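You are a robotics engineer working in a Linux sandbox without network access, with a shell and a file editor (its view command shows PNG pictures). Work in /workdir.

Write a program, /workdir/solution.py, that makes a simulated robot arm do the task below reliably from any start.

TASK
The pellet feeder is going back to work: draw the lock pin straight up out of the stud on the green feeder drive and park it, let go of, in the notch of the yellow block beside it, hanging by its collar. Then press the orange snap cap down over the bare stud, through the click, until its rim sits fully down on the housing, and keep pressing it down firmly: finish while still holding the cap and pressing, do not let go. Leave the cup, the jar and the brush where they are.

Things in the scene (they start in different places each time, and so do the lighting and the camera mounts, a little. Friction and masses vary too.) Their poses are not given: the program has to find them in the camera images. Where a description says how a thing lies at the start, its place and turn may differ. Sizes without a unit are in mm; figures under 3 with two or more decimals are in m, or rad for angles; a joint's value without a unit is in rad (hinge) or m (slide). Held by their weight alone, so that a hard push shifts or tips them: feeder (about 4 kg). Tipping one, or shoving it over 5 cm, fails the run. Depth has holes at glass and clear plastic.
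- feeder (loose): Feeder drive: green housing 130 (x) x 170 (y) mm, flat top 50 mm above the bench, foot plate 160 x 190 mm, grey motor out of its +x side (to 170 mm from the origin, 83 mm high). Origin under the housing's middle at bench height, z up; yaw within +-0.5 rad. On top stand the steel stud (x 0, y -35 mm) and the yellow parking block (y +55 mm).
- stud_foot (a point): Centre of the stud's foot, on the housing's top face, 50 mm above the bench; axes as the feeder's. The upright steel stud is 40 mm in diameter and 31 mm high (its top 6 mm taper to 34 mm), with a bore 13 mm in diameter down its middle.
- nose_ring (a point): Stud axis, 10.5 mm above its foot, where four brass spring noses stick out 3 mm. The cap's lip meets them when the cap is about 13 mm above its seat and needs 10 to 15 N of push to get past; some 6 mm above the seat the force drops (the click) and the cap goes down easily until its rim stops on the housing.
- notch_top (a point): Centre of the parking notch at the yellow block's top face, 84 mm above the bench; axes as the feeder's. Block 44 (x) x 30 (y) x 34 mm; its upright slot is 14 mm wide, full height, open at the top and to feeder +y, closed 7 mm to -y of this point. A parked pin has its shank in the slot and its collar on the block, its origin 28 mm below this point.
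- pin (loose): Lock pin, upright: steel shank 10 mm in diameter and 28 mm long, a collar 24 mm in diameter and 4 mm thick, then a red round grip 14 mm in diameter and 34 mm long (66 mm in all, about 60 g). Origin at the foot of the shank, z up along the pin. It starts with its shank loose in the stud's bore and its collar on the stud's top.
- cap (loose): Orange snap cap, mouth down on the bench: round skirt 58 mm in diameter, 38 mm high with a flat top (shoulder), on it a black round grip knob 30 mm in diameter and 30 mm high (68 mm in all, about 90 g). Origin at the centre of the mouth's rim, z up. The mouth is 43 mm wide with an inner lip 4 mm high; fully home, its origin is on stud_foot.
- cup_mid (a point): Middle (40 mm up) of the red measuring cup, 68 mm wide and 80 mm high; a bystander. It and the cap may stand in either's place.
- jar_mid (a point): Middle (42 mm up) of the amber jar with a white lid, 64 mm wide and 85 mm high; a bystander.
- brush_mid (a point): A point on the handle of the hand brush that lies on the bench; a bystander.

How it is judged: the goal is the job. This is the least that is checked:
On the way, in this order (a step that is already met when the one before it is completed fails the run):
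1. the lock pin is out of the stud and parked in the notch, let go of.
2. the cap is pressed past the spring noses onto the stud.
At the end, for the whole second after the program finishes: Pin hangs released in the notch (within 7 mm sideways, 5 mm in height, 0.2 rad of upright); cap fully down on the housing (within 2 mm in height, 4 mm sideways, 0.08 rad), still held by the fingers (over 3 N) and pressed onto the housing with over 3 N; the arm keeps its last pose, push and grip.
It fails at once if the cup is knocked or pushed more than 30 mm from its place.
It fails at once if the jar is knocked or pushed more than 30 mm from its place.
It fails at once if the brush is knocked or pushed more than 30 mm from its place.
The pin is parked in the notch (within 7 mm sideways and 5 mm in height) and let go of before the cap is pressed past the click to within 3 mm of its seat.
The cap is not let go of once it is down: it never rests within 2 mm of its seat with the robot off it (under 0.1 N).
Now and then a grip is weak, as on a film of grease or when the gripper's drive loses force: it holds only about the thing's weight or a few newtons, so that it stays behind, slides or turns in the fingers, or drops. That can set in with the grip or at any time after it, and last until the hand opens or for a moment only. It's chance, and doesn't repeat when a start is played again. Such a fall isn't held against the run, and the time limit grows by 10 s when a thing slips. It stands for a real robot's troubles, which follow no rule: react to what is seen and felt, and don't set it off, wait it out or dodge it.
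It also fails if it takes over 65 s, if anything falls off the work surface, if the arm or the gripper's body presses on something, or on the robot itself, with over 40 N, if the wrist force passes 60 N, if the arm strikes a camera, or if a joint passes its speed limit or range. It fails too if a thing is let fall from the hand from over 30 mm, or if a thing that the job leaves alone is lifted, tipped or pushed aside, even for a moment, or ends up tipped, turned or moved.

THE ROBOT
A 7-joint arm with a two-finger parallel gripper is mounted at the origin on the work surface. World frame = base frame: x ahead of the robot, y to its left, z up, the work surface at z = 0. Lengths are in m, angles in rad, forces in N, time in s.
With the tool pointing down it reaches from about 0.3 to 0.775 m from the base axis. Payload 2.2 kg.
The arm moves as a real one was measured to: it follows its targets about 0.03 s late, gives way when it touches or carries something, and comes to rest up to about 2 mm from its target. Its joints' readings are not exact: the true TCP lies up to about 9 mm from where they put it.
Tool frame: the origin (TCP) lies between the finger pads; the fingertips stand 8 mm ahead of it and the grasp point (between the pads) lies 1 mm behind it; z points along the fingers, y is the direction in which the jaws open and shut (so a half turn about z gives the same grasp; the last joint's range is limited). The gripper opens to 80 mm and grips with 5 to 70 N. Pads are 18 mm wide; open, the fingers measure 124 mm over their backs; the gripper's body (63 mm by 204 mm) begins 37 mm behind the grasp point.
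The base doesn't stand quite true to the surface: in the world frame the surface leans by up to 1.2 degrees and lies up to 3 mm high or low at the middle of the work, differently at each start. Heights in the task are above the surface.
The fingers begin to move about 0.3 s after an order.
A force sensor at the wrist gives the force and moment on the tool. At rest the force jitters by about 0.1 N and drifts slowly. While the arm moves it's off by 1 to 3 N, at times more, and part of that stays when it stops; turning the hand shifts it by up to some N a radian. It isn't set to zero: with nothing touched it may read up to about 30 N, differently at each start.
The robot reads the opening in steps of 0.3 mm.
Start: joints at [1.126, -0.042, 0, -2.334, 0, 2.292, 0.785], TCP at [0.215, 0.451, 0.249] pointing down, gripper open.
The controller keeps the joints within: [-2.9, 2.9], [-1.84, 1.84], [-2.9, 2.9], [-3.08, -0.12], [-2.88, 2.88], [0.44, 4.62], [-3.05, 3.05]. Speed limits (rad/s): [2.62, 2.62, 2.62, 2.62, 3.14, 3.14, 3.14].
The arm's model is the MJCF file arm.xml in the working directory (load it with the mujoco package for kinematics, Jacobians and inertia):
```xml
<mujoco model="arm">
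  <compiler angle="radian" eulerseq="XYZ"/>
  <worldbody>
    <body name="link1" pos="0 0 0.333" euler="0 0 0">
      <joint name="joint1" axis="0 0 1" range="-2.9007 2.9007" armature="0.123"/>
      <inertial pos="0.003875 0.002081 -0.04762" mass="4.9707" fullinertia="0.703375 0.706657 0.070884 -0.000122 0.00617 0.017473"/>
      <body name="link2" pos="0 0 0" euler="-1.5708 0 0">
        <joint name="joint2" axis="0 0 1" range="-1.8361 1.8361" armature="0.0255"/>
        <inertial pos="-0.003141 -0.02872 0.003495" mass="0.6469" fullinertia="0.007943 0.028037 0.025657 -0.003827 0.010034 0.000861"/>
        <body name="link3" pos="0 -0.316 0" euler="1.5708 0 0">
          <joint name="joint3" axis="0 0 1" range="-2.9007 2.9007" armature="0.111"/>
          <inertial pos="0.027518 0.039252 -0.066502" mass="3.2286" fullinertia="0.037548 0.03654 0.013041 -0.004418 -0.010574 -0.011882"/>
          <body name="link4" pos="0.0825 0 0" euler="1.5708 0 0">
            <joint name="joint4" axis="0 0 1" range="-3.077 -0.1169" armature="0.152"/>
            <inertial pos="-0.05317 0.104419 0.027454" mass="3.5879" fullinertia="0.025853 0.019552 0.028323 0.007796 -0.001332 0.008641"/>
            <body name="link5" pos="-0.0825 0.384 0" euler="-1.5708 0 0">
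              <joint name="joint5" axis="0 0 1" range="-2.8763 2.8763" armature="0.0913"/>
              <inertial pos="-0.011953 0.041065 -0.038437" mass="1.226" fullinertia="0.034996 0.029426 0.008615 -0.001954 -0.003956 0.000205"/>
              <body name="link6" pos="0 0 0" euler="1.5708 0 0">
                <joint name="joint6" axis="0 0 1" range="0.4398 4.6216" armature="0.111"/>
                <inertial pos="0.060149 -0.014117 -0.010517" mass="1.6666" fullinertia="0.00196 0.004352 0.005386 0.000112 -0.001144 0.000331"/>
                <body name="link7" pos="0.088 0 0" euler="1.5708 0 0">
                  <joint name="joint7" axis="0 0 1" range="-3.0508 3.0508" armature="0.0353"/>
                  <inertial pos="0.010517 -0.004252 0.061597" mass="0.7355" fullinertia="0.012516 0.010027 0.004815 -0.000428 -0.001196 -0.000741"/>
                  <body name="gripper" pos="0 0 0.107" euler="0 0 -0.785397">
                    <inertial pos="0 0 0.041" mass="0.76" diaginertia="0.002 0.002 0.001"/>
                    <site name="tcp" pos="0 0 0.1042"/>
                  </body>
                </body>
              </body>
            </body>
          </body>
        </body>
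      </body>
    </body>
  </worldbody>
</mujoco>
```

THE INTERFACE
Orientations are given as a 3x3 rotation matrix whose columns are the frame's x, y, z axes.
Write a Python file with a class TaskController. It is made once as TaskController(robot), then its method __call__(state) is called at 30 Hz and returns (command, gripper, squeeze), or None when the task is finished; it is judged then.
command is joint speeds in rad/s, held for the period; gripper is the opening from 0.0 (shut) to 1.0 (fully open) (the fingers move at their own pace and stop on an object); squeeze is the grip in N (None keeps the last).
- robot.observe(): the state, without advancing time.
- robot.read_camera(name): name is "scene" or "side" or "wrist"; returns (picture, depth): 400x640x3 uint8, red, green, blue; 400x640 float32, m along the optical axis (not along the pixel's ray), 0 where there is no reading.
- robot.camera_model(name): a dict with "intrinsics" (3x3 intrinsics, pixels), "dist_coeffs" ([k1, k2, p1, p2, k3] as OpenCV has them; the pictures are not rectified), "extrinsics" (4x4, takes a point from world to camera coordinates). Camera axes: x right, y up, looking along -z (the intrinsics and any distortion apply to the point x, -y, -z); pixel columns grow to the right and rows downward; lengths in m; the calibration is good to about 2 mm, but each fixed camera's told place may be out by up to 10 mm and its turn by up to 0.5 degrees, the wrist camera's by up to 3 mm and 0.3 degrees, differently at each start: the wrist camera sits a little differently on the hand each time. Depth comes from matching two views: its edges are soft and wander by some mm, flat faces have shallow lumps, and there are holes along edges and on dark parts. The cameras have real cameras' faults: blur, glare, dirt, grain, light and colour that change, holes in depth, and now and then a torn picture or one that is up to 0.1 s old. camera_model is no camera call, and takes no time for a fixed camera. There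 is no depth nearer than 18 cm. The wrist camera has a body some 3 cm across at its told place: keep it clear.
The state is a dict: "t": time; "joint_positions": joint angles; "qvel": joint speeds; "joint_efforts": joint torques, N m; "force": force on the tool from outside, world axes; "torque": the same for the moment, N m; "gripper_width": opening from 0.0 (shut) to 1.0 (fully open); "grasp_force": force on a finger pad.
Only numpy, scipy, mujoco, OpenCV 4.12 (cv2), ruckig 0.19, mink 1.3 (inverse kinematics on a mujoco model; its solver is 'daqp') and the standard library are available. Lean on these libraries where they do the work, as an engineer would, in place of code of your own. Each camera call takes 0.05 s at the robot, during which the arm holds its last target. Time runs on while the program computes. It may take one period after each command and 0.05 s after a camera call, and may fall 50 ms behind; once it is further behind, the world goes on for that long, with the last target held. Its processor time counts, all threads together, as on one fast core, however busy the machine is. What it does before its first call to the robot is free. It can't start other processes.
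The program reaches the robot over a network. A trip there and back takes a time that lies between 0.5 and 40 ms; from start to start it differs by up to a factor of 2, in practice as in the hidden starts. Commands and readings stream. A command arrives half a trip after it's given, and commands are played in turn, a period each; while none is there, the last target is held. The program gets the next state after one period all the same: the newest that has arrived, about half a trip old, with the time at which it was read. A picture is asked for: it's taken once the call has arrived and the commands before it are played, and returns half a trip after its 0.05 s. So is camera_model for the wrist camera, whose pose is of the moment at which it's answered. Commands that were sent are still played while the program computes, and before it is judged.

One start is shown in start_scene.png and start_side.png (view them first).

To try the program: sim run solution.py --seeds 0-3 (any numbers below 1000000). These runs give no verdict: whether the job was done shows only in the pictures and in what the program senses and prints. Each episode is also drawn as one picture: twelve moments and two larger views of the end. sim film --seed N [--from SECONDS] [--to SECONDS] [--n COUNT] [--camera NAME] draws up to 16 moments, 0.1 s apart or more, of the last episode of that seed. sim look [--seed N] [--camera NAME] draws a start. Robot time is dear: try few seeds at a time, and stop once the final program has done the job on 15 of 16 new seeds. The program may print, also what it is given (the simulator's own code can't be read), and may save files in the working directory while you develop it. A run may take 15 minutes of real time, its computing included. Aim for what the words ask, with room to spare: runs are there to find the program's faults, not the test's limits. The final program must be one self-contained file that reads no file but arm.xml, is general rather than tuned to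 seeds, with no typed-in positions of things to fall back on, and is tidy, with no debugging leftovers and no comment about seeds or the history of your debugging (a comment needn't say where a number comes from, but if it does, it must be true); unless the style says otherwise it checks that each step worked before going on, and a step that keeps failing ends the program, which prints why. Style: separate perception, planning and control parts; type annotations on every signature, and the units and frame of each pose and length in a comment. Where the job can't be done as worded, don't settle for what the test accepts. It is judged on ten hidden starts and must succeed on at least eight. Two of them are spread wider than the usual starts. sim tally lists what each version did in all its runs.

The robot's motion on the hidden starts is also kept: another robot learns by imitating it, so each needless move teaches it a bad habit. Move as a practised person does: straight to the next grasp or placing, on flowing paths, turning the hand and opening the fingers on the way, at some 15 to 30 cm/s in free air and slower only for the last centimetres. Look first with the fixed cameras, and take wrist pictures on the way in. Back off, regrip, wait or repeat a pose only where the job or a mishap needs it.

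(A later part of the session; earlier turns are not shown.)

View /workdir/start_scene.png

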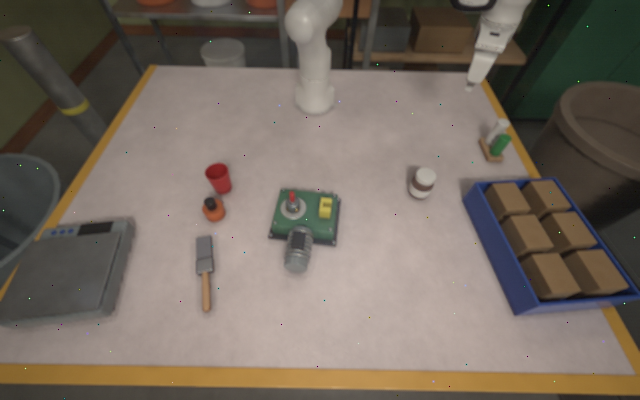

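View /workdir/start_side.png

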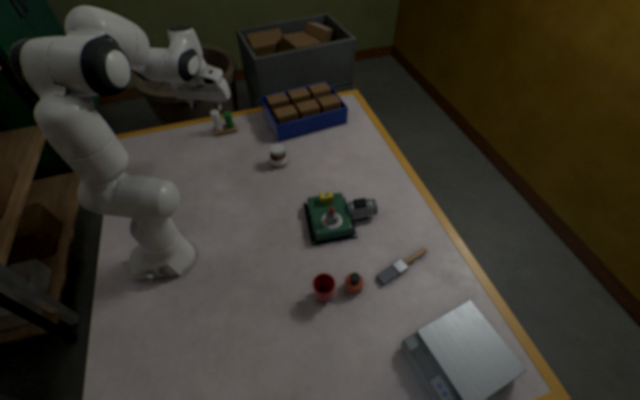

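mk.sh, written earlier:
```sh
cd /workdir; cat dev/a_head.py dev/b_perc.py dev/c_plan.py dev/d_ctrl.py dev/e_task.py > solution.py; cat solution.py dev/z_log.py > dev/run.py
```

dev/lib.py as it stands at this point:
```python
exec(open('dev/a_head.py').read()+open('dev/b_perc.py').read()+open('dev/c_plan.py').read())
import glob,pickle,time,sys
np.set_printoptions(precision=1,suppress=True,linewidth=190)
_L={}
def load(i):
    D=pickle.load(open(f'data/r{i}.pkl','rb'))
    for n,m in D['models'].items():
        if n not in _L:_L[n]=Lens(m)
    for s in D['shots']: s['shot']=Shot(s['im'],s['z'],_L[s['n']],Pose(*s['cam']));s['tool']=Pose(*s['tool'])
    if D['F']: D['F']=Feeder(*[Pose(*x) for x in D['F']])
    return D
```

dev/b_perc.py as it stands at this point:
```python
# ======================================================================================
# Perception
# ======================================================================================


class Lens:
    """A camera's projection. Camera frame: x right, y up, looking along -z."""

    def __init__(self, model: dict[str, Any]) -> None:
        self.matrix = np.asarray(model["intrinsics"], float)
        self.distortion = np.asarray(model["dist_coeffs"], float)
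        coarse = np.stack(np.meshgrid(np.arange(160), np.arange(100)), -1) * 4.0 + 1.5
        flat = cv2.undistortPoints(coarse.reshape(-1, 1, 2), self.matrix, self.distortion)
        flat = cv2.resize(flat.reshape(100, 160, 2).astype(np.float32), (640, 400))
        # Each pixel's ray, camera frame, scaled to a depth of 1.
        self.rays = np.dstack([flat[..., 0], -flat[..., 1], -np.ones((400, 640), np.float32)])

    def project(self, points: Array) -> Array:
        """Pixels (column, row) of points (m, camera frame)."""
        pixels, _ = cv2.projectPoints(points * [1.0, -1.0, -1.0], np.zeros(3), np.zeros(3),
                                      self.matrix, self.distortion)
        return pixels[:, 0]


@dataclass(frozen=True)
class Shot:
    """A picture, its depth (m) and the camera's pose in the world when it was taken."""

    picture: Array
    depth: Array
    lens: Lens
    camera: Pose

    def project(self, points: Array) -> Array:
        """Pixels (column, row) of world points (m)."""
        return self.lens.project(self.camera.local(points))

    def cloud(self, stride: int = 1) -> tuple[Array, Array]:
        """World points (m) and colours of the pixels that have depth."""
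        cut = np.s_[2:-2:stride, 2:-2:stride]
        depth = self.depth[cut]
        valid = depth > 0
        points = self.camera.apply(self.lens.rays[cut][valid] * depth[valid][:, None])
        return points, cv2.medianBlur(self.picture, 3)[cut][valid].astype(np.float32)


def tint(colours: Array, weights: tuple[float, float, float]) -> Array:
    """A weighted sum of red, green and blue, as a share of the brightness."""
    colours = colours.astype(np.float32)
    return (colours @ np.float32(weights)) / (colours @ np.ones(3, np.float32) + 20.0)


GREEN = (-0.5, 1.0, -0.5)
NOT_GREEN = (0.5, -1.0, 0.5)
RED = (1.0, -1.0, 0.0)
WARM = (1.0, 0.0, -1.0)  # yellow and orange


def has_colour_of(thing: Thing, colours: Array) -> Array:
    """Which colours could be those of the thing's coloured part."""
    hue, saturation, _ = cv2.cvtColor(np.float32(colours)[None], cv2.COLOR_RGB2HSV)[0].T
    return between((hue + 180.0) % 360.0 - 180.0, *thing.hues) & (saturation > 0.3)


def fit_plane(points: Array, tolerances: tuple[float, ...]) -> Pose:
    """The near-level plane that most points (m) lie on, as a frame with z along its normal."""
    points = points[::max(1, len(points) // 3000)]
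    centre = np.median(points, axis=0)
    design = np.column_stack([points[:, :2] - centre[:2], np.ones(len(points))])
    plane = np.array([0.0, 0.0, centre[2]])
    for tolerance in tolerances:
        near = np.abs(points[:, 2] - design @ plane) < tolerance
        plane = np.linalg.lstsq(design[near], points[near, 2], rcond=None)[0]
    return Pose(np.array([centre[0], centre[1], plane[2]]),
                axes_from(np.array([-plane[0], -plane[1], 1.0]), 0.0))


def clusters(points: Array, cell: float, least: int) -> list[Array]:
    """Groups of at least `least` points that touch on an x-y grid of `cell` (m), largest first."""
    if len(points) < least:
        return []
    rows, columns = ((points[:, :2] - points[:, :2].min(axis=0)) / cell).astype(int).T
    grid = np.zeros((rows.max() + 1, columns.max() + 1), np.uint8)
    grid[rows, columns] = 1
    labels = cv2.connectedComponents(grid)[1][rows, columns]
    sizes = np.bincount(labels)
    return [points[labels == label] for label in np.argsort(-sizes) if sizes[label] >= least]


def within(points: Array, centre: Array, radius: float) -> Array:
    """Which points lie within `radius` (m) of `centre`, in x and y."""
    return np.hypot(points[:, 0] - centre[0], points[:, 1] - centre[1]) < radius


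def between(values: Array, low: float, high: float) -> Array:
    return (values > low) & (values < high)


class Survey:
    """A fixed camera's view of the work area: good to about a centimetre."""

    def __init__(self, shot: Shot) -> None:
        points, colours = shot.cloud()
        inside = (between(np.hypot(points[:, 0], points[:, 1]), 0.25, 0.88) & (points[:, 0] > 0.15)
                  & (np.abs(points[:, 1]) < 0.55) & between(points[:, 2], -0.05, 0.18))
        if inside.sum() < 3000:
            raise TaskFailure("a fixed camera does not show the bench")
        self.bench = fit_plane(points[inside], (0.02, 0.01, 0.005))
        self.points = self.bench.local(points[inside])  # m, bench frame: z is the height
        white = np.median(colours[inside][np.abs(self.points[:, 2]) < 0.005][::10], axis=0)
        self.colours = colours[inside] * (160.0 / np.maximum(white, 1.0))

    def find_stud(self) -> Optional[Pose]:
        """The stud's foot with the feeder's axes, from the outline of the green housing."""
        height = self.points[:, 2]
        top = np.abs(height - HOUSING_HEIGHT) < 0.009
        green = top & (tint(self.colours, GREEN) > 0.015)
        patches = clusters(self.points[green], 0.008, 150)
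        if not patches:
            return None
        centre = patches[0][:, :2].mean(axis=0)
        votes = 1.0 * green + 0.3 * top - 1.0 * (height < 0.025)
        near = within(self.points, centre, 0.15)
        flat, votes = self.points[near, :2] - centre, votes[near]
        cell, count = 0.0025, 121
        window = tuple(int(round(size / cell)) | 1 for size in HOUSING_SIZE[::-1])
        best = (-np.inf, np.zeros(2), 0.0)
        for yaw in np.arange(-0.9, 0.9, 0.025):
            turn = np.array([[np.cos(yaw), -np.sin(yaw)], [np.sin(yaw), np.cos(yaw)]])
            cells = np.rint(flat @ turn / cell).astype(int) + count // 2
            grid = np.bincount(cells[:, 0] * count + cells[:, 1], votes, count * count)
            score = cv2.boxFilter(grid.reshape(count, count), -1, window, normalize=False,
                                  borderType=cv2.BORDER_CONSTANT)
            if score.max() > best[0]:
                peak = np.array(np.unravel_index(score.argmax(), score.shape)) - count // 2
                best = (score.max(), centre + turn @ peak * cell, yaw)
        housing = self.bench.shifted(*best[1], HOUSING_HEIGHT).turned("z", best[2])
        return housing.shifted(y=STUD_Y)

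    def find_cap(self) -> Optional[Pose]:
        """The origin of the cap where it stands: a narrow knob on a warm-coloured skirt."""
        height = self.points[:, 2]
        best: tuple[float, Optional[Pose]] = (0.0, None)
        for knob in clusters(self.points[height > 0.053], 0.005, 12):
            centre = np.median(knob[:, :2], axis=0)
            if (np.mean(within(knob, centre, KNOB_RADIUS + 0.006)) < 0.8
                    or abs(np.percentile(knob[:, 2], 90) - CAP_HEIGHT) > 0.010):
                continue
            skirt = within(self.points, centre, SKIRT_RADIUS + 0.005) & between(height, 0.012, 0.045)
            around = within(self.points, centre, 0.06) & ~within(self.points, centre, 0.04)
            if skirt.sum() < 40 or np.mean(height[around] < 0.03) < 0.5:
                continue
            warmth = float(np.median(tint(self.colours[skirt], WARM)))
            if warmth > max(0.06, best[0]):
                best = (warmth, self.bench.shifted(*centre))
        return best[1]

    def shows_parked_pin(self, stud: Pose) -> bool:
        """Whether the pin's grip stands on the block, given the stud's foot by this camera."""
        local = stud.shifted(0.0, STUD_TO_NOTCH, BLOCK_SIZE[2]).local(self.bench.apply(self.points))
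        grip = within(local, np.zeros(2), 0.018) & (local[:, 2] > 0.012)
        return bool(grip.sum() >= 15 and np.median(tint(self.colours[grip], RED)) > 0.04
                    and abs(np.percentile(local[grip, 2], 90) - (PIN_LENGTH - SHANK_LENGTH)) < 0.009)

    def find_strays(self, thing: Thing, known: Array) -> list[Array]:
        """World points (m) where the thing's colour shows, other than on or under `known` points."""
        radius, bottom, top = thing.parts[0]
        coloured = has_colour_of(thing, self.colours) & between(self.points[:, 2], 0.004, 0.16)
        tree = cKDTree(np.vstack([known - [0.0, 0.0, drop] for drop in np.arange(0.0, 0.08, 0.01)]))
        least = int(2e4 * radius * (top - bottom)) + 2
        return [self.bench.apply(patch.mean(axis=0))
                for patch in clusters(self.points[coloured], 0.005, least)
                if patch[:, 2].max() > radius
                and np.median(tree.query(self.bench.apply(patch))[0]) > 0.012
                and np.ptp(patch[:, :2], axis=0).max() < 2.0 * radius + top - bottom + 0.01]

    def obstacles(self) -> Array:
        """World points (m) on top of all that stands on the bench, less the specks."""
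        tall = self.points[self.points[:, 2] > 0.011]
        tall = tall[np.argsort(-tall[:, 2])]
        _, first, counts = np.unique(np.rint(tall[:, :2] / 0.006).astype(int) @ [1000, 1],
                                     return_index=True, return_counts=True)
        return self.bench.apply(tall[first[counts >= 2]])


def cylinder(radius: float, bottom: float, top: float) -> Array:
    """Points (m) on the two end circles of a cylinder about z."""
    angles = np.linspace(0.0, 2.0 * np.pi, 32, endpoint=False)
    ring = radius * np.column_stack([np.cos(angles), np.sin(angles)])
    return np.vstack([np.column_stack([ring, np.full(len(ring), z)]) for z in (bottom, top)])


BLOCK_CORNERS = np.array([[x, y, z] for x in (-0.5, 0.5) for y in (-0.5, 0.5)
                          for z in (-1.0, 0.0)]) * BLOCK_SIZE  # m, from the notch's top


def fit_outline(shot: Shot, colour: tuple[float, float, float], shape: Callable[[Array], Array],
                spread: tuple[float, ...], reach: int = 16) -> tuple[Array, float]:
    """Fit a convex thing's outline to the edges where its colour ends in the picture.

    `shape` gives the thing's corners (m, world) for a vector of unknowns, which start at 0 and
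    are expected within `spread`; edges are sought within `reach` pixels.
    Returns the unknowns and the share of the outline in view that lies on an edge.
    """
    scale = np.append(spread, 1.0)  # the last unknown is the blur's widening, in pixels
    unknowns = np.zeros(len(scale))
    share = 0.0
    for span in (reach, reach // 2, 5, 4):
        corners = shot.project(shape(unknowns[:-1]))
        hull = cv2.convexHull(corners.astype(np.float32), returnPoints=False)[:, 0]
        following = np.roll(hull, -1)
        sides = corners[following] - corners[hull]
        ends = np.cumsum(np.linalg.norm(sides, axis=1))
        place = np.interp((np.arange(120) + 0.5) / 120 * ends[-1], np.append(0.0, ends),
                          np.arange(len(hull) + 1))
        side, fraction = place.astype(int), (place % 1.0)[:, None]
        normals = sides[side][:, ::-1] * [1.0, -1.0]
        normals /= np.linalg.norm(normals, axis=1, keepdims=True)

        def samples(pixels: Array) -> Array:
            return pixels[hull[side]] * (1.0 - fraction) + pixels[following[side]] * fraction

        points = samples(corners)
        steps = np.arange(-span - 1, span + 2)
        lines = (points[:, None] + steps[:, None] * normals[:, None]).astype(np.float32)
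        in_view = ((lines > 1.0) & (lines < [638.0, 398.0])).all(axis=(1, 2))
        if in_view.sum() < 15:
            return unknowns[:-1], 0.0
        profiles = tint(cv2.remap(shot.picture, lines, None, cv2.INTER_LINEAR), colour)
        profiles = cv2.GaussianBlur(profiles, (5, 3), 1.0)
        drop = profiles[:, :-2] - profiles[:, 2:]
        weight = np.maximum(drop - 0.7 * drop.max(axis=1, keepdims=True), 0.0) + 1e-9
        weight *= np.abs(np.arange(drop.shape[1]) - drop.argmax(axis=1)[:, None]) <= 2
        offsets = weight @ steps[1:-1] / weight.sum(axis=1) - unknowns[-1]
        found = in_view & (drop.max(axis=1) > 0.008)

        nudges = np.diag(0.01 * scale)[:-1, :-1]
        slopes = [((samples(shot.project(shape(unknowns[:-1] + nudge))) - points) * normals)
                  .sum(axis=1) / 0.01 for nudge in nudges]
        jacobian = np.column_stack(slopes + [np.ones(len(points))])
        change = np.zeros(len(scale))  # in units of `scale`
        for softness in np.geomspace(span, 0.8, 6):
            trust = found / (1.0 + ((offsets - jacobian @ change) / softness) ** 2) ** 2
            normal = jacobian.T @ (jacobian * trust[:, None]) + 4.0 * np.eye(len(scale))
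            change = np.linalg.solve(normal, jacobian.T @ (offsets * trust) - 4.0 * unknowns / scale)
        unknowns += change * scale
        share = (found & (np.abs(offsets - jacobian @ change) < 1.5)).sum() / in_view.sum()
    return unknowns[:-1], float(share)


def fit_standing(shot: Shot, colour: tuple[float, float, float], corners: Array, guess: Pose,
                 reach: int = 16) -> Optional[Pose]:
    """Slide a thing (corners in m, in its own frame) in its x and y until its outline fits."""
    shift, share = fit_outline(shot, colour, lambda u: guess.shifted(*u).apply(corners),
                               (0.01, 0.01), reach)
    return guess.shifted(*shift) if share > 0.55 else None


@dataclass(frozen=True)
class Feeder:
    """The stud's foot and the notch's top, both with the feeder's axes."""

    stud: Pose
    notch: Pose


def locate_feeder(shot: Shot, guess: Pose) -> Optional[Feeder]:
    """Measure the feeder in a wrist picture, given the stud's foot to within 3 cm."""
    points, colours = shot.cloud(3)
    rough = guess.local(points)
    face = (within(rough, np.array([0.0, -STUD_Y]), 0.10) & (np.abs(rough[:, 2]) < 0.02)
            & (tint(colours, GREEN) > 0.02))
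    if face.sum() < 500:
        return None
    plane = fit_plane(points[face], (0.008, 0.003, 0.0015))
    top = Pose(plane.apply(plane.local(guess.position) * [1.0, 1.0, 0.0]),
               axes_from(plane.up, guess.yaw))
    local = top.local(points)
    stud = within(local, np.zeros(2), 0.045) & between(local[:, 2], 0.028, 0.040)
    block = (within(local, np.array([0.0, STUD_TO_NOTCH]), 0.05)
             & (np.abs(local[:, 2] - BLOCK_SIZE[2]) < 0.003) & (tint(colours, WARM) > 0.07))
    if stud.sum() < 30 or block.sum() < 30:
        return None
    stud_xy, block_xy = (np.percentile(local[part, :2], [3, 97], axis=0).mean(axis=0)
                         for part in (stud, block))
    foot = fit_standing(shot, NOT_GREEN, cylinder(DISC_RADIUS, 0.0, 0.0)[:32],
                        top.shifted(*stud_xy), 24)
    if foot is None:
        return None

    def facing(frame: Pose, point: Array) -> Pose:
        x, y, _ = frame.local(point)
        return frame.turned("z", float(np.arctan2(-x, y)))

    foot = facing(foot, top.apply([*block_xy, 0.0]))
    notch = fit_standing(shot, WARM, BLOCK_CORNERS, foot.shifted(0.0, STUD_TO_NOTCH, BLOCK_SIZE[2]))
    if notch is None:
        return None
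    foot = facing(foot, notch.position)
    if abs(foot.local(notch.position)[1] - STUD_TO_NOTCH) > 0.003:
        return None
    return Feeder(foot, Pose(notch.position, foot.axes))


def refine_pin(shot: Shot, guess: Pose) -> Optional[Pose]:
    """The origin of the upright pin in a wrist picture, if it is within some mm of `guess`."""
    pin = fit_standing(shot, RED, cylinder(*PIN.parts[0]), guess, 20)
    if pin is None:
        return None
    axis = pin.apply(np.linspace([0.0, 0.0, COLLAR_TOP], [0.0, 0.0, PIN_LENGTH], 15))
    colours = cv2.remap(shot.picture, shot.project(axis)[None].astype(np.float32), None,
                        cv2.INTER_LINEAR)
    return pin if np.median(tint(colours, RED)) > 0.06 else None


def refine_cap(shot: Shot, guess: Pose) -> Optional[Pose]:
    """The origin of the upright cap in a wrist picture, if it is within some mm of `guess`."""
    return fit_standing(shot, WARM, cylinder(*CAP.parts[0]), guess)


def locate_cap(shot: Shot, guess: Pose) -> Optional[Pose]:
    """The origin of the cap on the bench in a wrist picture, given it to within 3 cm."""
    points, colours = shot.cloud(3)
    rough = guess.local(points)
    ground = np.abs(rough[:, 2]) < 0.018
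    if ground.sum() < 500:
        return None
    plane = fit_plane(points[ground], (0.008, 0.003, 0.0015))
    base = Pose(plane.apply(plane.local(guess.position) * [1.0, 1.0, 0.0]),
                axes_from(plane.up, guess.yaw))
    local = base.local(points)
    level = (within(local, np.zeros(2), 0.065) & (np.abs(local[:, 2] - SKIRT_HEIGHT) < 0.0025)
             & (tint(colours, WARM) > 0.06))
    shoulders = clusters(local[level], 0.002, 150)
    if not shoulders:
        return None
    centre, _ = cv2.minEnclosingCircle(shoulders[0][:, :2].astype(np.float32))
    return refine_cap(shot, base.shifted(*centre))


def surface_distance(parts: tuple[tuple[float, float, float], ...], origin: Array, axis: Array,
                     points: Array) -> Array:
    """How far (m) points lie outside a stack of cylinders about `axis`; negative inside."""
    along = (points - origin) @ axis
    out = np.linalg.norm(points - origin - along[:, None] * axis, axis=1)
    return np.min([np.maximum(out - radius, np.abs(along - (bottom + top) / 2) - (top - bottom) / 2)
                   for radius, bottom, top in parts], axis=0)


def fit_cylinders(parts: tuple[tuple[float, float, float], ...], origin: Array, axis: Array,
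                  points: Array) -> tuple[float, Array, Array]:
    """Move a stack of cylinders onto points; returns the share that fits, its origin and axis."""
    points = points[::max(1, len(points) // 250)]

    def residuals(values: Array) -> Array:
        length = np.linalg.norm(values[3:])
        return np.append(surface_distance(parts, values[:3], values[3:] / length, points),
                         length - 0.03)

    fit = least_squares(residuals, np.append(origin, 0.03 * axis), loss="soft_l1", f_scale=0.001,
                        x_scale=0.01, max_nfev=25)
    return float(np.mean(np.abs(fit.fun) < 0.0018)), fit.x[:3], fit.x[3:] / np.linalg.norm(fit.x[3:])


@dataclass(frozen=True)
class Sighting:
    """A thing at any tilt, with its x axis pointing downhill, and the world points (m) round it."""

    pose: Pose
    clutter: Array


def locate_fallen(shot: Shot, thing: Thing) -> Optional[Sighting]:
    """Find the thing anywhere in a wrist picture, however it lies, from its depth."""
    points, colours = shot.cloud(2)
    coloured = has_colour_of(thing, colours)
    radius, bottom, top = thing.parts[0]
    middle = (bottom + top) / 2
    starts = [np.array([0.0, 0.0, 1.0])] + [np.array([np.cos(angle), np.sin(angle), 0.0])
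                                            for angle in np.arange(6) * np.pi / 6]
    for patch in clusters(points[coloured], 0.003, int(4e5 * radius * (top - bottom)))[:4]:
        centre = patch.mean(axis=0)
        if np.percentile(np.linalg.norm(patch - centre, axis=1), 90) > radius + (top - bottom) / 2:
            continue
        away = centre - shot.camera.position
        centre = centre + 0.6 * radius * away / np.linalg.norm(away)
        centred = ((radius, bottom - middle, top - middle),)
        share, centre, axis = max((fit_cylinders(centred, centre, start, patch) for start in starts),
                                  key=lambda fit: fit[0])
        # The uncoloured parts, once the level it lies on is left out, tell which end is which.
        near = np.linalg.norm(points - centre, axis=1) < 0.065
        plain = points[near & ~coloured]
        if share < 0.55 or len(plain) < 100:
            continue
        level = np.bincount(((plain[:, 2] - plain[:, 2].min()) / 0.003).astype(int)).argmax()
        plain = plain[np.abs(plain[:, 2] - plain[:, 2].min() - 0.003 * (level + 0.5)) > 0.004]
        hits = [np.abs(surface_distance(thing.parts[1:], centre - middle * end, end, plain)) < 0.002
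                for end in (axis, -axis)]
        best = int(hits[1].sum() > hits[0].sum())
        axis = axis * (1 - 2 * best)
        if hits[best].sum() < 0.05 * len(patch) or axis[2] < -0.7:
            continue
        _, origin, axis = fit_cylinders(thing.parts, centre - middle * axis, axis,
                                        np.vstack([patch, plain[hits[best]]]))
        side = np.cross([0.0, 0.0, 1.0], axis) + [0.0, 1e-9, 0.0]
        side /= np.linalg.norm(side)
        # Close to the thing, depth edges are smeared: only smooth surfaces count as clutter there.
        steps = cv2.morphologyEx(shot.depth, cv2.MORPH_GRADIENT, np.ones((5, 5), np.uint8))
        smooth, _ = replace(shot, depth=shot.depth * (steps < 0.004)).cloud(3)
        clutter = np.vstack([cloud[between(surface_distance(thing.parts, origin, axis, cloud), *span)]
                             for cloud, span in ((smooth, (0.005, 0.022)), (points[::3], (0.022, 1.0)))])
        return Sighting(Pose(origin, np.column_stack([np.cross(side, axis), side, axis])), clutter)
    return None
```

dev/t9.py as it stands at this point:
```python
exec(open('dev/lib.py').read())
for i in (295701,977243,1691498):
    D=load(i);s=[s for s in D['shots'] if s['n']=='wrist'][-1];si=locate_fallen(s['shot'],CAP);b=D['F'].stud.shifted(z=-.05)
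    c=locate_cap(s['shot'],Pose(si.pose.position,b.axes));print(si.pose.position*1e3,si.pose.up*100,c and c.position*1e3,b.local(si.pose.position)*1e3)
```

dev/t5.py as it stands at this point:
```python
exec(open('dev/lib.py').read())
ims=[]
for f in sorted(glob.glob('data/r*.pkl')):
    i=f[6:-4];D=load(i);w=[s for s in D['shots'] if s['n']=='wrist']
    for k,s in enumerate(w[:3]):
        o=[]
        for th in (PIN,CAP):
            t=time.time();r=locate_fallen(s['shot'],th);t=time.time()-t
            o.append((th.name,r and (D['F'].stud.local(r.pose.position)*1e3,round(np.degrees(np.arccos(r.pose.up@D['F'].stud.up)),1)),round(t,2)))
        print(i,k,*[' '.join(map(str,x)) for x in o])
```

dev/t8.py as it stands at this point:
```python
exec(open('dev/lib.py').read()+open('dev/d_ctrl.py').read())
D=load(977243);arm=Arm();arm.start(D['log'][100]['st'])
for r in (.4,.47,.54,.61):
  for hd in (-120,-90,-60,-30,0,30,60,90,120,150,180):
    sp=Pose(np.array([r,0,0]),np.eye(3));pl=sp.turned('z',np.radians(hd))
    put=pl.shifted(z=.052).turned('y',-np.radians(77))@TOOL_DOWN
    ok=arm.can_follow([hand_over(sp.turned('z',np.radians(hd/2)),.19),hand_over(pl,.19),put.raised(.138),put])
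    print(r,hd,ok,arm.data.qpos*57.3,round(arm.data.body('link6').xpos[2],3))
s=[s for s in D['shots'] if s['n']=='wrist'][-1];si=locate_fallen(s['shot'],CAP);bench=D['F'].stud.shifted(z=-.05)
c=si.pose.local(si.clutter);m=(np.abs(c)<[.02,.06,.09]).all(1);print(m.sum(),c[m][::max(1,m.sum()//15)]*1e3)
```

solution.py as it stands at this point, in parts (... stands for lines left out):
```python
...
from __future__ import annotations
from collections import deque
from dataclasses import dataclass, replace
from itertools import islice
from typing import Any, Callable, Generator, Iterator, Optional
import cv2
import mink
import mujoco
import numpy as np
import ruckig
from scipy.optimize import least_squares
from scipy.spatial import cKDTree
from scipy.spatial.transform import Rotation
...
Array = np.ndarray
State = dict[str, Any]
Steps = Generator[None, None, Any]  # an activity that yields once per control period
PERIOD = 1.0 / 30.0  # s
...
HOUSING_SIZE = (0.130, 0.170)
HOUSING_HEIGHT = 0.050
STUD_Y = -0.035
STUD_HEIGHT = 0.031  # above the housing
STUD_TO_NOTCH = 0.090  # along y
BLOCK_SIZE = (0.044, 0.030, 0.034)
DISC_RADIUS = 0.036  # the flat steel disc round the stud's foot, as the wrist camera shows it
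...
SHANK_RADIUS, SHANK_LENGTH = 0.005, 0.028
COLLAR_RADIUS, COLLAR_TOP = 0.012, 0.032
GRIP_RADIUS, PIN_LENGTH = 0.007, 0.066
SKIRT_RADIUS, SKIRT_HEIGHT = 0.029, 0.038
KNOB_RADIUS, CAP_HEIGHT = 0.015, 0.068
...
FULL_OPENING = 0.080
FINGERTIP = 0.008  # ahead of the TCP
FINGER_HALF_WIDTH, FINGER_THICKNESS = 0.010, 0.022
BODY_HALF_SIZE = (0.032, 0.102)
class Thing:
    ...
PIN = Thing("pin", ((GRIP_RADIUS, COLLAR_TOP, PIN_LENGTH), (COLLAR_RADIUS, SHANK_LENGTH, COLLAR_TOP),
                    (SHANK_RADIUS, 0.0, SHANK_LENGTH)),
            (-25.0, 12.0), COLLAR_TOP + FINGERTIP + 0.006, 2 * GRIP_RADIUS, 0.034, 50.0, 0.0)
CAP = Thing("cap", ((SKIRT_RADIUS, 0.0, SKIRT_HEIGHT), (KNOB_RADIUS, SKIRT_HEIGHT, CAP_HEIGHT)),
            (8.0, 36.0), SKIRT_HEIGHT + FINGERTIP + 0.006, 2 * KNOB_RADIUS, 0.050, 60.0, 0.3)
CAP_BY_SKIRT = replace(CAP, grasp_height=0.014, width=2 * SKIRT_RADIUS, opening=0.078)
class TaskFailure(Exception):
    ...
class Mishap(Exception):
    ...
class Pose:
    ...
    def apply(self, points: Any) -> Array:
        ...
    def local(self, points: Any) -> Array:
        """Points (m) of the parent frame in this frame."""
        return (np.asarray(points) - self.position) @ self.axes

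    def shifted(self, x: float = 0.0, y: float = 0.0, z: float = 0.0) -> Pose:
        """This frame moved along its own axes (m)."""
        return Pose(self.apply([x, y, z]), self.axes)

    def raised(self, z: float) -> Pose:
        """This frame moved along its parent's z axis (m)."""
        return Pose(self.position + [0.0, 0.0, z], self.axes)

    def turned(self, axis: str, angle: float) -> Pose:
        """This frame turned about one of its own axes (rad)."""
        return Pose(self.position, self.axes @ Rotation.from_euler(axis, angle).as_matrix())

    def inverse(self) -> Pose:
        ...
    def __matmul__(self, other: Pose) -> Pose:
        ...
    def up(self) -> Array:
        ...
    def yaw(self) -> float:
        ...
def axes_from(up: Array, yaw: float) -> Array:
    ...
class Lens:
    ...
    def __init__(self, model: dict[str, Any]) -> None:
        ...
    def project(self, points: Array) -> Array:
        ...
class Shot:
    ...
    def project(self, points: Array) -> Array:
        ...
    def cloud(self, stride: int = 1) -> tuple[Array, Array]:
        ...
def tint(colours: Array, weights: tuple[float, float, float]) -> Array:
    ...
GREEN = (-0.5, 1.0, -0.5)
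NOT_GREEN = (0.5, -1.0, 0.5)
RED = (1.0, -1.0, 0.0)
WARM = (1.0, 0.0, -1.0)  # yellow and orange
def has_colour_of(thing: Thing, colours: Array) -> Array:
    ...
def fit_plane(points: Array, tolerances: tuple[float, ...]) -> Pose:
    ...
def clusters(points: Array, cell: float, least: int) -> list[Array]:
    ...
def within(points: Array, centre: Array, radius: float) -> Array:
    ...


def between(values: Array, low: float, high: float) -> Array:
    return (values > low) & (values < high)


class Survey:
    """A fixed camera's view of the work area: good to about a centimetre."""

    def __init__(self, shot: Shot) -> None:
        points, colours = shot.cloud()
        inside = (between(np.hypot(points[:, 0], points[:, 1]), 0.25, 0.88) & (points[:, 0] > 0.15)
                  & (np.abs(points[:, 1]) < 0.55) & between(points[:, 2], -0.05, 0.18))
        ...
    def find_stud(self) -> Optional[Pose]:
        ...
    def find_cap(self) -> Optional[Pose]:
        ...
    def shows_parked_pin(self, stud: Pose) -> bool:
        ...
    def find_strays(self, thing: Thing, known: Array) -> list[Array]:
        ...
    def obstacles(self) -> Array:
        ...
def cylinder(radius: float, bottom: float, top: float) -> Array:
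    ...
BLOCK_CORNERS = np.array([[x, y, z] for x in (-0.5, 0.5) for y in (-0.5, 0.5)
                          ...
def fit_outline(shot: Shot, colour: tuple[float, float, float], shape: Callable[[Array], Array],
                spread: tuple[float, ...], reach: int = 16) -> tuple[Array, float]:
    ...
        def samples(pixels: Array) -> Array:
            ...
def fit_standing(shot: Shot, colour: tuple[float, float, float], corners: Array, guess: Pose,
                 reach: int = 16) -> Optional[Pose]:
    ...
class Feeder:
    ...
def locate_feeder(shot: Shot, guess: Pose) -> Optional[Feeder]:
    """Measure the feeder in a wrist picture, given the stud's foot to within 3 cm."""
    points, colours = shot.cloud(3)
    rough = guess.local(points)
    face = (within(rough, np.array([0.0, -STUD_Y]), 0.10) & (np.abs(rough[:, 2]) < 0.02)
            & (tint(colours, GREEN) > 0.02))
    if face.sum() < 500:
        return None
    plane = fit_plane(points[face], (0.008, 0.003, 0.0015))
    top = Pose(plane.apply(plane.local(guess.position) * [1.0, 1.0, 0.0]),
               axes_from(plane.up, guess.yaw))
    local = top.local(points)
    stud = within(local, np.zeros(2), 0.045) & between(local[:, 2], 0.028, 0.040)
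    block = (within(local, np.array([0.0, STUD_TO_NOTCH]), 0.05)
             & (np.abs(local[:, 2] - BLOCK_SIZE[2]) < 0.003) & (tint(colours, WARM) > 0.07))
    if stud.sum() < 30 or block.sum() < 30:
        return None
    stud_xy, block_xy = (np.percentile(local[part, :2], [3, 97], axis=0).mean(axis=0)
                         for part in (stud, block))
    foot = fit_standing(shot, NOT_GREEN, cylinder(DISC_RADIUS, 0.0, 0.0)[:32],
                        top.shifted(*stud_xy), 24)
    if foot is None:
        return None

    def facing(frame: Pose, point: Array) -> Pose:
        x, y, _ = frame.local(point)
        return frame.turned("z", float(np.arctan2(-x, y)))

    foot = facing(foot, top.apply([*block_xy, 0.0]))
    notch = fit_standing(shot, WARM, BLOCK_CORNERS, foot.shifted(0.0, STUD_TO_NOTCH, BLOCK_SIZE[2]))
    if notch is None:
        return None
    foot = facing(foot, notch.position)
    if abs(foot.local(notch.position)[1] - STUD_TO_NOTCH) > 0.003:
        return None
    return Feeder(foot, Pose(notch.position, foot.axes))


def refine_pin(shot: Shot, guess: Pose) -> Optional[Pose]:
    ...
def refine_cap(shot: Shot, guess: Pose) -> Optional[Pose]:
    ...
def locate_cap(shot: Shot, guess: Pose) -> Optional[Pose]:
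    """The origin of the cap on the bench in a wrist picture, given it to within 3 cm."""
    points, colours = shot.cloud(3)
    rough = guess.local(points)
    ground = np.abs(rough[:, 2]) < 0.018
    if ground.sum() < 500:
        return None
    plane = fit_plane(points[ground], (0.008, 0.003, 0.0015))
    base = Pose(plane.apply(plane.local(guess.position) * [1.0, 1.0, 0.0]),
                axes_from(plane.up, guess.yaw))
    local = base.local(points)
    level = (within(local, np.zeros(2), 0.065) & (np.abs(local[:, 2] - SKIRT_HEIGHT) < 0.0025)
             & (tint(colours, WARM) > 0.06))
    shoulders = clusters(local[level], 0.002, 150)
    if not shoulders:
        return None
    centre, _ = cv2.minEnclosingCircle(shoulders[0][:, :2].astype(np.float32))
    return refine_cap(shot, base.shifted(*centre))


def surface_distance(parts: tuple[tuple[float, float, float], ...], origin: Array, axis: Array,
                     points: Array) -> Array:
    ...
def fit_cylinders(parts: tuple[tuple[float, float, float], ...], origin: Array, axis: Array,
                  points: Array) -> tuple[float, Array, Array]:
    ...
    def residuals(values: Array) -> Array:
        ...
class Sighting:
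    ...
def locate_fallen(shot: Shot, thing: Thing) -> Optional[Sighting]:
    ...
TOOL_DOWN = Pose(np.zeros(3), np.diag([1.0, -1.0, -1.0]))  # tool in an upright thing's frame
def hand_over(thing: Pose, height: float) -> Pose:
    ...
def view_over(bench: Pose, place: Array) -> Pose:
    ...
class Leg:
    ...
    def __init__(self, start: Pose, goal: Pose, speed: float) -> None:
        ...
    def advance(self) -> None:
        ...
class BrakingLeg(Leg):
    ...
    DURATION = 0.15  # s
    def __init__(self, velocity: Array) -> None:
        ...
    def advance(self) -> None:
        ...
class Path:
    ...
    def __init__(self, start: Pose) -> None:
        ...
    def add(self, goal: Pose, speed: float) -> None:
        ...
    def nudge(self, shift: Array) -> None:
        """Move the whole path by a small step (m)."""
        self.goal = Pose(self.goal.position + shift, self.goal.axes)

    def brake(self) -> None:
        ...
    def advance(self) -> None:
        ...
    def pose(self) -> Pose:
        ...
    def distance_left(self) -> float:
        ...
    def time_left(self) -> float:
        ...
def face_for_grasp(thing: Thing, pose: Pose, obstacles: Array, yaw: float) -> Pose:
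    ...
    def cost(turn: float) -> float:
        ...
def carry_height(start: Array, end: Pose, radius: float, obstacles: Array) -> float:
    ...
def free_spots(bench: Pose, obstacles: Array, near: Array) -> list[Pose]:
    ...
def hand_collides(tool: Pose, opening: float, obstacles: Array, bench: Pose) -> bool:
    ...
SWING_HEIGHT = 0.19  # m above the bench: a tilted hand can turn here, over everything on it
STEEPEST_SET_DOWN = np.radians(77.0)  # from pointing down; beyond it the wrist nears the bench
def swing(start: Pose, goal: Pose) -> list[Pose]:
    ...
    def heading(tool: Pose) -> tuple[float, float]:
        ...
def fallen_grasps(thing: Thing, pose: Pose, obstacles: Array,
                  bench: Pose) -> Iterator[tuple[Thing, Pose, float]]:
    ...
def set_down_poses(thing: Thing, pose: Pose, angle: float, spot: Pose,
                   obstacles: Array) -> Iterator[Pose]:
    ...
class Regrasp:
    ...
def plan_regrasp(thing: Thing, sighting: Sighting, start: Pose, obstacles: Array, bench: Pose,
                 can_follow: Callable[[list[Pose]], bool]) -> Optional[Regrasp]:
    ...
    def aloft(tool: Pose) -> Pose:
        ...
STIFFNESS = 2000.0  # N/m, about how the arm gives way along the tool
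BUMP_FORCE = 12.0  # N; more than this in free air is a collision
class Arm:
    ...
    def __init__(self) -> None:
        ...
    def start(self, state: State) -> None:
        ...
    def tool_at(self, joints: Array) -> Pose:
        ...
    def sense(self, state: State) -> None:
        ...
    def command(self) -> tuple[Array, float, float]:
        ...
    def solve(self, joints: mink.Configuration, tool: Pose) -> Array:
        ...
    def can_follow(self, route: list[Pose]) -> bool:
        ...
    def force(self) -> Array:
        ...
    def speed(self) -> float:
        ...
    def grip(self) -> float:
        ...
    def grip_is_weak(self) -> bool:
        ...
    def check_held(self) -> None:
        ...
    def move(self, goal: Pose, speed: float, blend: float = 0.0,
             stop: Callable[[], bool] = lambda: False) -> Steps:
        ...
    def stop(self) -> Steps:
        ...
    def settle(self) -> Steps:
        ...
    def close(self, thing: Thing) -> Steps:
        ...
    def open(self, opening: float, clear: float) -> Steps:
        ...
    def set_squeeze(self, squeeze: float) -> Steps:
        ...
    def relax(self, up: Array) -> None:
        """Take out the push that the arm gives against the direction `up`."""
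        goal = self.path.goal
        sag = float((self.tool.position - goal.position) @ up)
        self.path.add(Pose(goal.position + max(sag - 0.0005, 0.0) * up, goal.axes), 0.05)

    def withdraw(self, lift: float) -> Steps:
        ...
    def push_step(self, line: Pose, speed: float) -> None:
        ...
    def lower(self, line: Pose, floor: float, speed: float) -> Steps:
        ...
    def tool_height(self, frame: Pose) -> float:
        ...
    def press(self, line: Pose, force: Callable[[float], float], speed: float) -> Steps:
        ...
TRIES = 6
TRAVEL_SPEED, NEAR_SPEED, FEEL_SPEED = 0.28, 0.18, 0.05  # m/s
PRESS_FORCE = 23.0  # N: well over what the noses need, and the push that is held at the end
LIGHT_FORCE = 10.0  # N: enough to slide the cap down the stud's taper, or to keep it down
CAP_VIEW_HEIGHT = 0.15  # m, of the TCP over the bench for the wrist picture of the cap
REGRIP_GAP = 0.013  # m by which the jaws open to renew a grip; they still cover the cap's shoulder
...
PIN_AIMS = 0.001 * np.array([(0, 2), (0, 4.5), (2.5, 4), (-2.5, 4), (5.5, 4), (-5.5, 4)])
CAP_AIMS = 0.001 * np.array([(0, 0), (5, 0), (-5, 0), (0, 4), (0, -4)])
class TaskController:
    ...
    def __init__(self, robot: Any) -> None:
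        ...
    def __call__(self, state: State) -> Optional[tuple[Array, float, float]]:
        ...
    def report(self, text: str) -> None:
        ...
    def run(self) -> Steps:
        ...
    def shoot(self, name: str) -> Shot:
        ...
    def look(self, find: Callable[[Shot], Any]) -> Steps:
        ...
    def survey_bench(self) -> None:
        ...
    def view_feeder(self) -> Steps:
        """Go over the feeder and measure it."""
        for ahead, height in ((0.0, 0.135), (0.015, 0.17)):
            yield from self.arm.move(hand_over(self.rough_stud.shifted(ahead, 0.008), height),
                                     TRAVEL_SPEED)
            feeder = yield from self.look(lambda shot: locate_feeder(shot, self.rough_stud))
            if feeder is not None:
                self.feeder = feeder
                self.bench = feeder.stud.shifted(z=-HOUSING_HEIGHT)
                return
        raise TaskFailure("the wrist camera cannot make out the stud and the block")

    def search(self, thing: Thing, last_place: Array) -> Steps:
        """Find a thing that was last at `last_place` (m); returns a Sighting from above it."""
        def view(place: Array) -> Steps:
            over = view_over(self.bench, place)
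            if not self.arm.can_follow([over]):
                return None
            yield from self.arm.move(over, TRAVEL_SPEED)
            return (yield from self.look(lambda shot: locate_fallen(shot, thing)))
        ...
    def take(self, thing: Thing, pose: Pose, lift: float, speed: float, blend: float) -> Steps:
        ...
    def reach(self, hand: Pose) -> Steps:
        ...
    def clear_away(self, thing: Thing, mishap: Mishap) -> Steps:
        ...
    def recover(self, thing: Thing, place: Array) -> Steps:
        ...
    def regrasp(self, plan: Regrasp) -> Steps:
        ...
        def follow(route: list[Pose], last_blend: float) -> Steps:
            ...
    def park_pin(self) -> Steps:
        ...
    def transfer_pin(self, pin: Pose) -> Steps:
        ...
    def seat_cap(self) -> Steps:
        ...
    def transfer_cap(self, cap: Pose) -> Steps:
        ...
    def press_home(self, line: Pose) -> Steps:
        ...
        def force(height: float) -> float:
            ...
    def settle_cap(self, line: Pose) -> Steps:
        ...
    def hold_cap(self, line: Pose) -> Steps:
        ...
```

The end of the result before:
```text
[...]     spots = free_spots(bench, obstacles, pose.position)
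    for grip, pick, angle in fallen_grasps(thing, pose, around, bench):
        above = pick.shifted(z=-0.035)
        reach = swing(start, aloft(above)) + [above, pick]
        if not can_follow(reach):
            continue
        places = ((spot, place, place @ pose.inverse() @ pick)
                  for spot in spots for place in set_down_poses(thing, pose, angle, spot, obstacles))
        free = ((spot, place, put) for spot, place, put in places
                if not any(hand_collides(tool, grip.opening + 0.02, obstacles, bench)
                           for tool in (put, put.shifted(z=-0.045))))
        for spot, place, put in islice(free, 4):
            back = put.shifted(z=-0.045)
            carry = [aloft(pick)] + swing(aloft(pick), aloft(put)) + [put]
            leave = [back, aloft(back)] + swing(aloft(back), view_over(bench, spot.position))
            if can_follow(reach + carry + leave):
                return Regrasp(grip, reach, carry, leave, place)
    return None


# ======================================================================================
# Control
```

```bash
cd /workdir; python - <<'E'
s=open('dev/b_perc.py').read()
s=s.replace("least = int(2e4 * radius * (top - bottom)) + 2\n","least = int(2e4 * radius * (top - bottom)) + 2  # pixels: a small share of its side view\n")
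s=s.replace("    for patch in clusters(points[coloured], 0.003, int(4e5 * radius * (top - bottom)))[:4]:","    least = int(4e5 * radius * (top - bottom))  # points: a small share of its side view\n    for patch in clusters(points[coloured], 0.003, least)[:4]:")
open('dev/b_perc.py','w').write(s)
E
sh dev/mk.sh; cat > dev/t10.py <<'E'
exec(open('dev/lib.py').read())
_f=fit_outline;sh=[]
def fit_outline(*a,**k):
    r=_f(*a,**k);sh.append(round(r[1],2));return r
for f in sorted(glob.glob('data/r*.pkl')):
    D=load(f[6:-4]);S=Survey(D['shots'][0]['shot']);stud,cap=S.find_stud(),S.find_cap();P=S.obstacles();F=D['F']
    pin = within(P, stud.position, 0.025) & (stud.local(P)[:, 2] > STUD_HEIGHT);O=P[~pin & ~within(P, cap.position, SKIRT_RADIUS + 0.008)]
    c=face_for_grasp(CAP,cap,O,F.stud.yaw);L=cap.local(O);d=np.hypot(L[:,0],L[:,1]);sh.clear()
    w=[s for s in D['shots'] if s['n']=='wrist'];G=locate_feeder(w[0]['shot'],stud);refine_pin(w[0]['shot'],G.stud.shifted(z=.003))
    cs=[locate_cap(s['shot'],c) for s in w[1:3] if np.linalg.norm(s['tool'].position[:2]-cap.position[:2])<.02]
    print(f[6:-4].rjust(8),'turn %.2f'%(c.yaw-F.stud.yaw),'near>39: %.0f >67: %.0f'%(d[L[:,2]>.039].min()*1e3,d[L[:,2]>.067].min()*1e3),'carry %.0f'%(carry_height(cap.position,F.stud,.049,O)*1e3),sh,'stud err',stud.local(F.stud.position)*1e3,'cap err',[x and cap.local(x.position)*1e3 for x in cs[:1]])
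E
OMP_NUM_THREADS=1 python dev/t10.py | sed 's/array//'
```

```text
     117 turn 0.00 near>39: 144 >67: 147 carry 37 [0.95, 0.84, 0.98, 0.82] stud err [-4.6  5.8 -6.5] cap err [([-12. ,   7.2,  -6.5])]
  121378 turn -0.00 near>39: 59 >67: 59 carry 32 [0.93, 0.87, 0.95, 0.86] stud err [-3.9  4.3 -1.1] cap err [([-4.7,  3.5, -0.7])]
 1637564 turn -0.00 near>39: 140 >67: 142 carry 43 [0.93, 0.84, 0.67, 0.87] stud err [-2.  -3.5 -9.5] cap err [([-8.8,  1.5, -8.9])]
 1691498 turn 0.00 near>39: 156 >67: 156 carry 33 [0.92, 0.82, 0.97, 0.82] stud err [-5.9  3.3 -2.2] cap err [([-10.5,   4. ,  -4.4])]
     179 turn -0.00 near>39: 142 >67: 153 carry 47 [0.97, 0.89, 1.0, 0.87] stud err [  0.1  -3.3 -15.5] cap err [([ -9.6,  -2.2, -14.8])]
 2032183 turn 0.00 near>39: 140 >67: 155 carry 29 [0.93, 0.84, 0.93, 0.83] stud err [ 0.2 -5.2 -1.4] cap err [([-6.7, -1.8,  0.8])]
 2329109 turn 0.00 near>39: 120 >67: 120 carry 42 [0.94, 0.88, 0.97, 0.82] stud err [-12.3   1.9 -11.9] cap err [([-17.6,   2.4, -12.6])]
  295701 turn -0.00 near>39: 37 >67: 121 carry 29 [0.93, 0.79, 0.97, 0.79] stud err [ 2.5 -6.3  1.6] cap err [([-5.2, -1.1,  0.3])]
       3 turn -0.00 near>39: 70 >67: 70 carry 31 [0.95, 0.85, 0.89, 0.8] stud err [-14.2   0.4  -0.3] cap err [([-18.9,   3.9,  -1.2])]
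      32 turn 0.00 near>39: 124 >67: 124 carry 41 [0.94, 0.88, 0.95, 0.86] stud err [ -5.3   1.8 -10.1] cap err [([-11.6,   0.1, -10.6])]
  350430 turn 0.00 near>39: 171 >67: 180 carry 35 [0.93, 0.88, 0.93, 0.87] stud err [-7.8 -6.4 -4.5] cap err [([-14.9,  -1.7,  -5.5])]
      39 turn 0.00 near>39: 43 >67: 74 carry 35 [0.93, 0.88, 0.86, 0.87] stud err [ 0.5 -7.7 -4.4] cap err [([-8. , -3.8, -4.2])]
      41 turn 0.00 near>39: 183 >67: 214 carry 39 [0.93, 0.9, 0.97, 0.83] stud err [-0.4 -5.8 -7.5] cap err [([-4.5, -5.1, -6.9])]
      52 turn 0.00 near>39: 81 >67: 89 carry 37 [0.93, 0.83, 1.0, 0.81] stud err [-4.8 -5.5 -6.4] cap err [([-12.1,  -3.6,  -5.5])]
      61 turn 0.00 near>39: 115 >67: 115 carry 27 [0.93, 0.9, 0.95, 0.79] stud err [-4.8 -6.3  3. ] cap err [([-13.6,   2.5,   3.1])]
  651590 turn 0.00 near>39: 194 >67: 194 carry 37 [0.93, 0.92, 0.98, 0.82] stud err [ 1.9 -2.2 -5.7] cap err [([-0.1,  0.3, -6.7])]
  656315 turn -0.00 near>39: 148 >67: 148 carry 35 [0.92, 0.82, 0.97, 0.85, 0.83] stud err [  2.1 -11.1  -3.9] cap err [([-3.3, -5.7, -3.2])]
      79 turn 0.00 near>39: 148 >67: 184 carry 39 [0.91, 0.84, 1.0, 0.82] stud err [-10.8  -3.4  -8.2] cap err [([-14.3,  -3.2,  -8.8])]
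  934224 turn 0.00 near>39: 80 >67: 81 carry 38 [0.91, 0.82, 0.99, 0.82] stud err [-10.1   7.6  -7.2] cap err [([-15. ,  10.4,  -6.5])]
  977243 turn -0.00 near>39: 39 >67: 251 carry 44 [0.93, 0.83, 1.0, 0.82] stud err [ -2.4   1.4 -13.8] cap err [([-11.2,  -0.6,  -9.6])]
      98 turn -0.10 near>39: 104 >67: 110 carry 35 [0.92, 0.88, 0.81, 0.8] stud err [-4.9 -9.1 -3.7] cap err [([-10.5,  -5.4,  -0.5])]
   98943 turn -0.00 near>39: 150 >67: 162 carry 41 [0.95, 0.92, 0.98, 0.83] stud err [-0.3 -2.1 -8. ] cap err [([-6.2,  2.9, -6.6])]
```

```bash
cd /workdir; python - <<'E'
s=open('dev/b_perc.py').read()
s=s.replace("(np.abs(rough[:, 2]) < 0.02)","(np.abs(rough[:, 2]) < 0.035)").replace("np.abs(rough[:, 2]) < 0.018","np.abs(rough[:, 2]) < 0.025")
s=s.replace("good to about a centimetre","good to a centimetre or two")
open('dev/b_perc.py','w').write(s)
s=open('dev/a_head.py').read()
s=s.replace('''    def raised(self, z: float) -> Pose:
        """This frame moved along its parent's z axis (m)."""
        return Pose(self.position + [0.0, 0.0, z], self.axes)
''','''    def moved(self, shift: Any) -> Pose:
        """This frame moved along its parent's axes (m)."""
        return Pose(self.position + shift, self.axes)

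    def raised(self, z: float) -> Pose:
        """This frame moved along its parent's z axis (m)."""
        return self.moved([0.0, 0.0, z])
''')
open('dev/a_head.py','w').write(s)
s=open('dev/c_plan.py').read()
s=s.replace("self.goal = Pose(self.goal.position + shift, self.goal.axes)","self.goal = self.goal.moved(shift)")
open('dev/c_plan.py','w').write(s)
s=open('dev/d_ctrl.py').read()
s=s.replace("Pose(goal.position + max(sag - 0.0005, 0.0) * up, goal.axes)","goal.moved(max(sag - 0.0005, 0.0) * up)")
open('dev/d_ctrl.py','w').write(s)
s=open('dev/e_task.py').read()
s=s.replace('''                self.bench = feeder.stud.shifted(z=-HOUSING_HEIGHT)
                return
        raise TaskFailure("the wrist camera cannot make out the stud and the block")
''','''                self.bench = feeder.stud.shifted(z=-HOUSING_HEIGHT)
                self.align_survey(feeder.stud.position - self.rough_stud.position)
                return
        raise TaskFailure("the wrist camera cannot make out the stud and the block")

    def align_survey(self, shift: Array) -> None:
        """Move the fixed cameras and their findings by `shift` (m), to agree with the wrist camera."""
        for name in ("scene", "side"):
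            self.mounts[name] = self.mounts[name].moved(shift)
        self.rough_stud, self.rough_cap = self.rough_stud.moved(shift), self.rough_cap.moved(shift)
        self.fixtures, self.obstacles = self.fixtures + shift, self.obstacles + shift
''')
open('dev/e_task.py','w').write(s)
E
sh dev/mk.sh; sim run solution.py --seeds 100-107 | grep -v "printed"
```

```text
seed 100: ran (16.08 s)
  peaks (forces smoothed over 0.04 s; joint_speed as a share of its limit): {'wrist_N': 22.73, 'joint_speed': 0.29}
      9.4 s  the pin hangs in the notch
     14.8 s  the cap is seated (hand -1.7 mm), held with 60 N and pressed with 23 N
seed 101: ran (16.05 s)
  peaks (forces smoothed over 0.04 s; joint_speed as a share of its limit): {'wrist_N': 23.45, 'joint_speed': 0.26}
      9.3 s  the pin hangs in the notch
     14.8 s  the cap is seated (hand -1.9 mm), held with 60 N and pressed with 22 N
seed 102: ran (17.12 s)
  peaks (forces smoothed over 0.04 s; joint_speed as a share of its limit): {'wrist_N': 22.61, 'joint_speed': 0.24}
      9.1 s  the pin hangs in the notch
     10.8 s  cap: the grip went weak; setting it down to grip again
     15.8 s  the cap is seated (hand -1.7 mm), held with 60 N and pressed with 21 N
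seed 103: ran (15.42 s)
  peaks (forces smoothed over 0.04 s; joint_speed as a share of its limit): {'wrist_N': 23.86, 'joint_speed': 0.26}
      8.9 s  the pin hangs in the notch
     14.1 s  the cap is seated (hand -1.5 mm), held with 60 N and pressed with 23 N
seed 104: ran (14.95 s)
  peaks (forces smoothed over 0.04 s; joint_speed as a share of its limit): {'wrist_N': 24.43, 'joint_speed': 0.23}
      8.6 s  the pin hangs in the notch
     13.6 s  the cap is seated (hand -1.8 mm), held with 60 N and pressed with 24 N
seed 105: ran (19.22 s)
  peaks (forces smoothed over 0.04 s; joint_speed as a share of its limit): {'wrist_N': 24.08, 'joint_speed': 0.24}
      3.8 s  pin: the grip went weak; setting it down to grip again
      5.4 s  pin: the grip went weak; setting it down to grip again
     12.3 s  the pin hangs in the notch
     17.9 s  the cap is seated (hand -1.7 mm), held with 60 N and pressed with 23 N
seed 106: ran (15.86 s)
  peaks (forces smoothed over 0.04 s; joint_speed as a share of its limit): {'wrist_N': 24.06, 'joint_speed': 0.27}
      9.2 s  the pin hangs in the notch
     14.6 s  the cap is seated (hand -1.4 mm), held with 60 N and pressed with 24 N
seed 107: ran (15.85 s)
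  peaks (forces smoothed over 0.04 s; joint_speed as a share of its limit): {'wrist_N': 21.48, 'joint_speed': 0.24}
      9.1 s  the pin hangs in the notch
     14.6 s  the cap is seated (hand -1.4 mm), held with 60 N and pressed with 22 N
seed 100 drawn, picture: /workdir/pics/film_64_100.png
seed 101 drawn, picture: /workdir/pics/film_64_101.png
seed 102 drawn, picture: /workdir/pics/film_64_102.png
seed 103 drawn, picture: /workdir/pics/film_64_103.png
seed 104 drawn, picture: /workdir/pics/film_64_104.png
seed 105 drawn, picture: /workdir/pics/film_64_105.png
seed 106 drawn, picture: /workdir/pics/film_64_106.png
seed 107 drawn, picture: /workdir/pics/film_64_107.png
8 run
```

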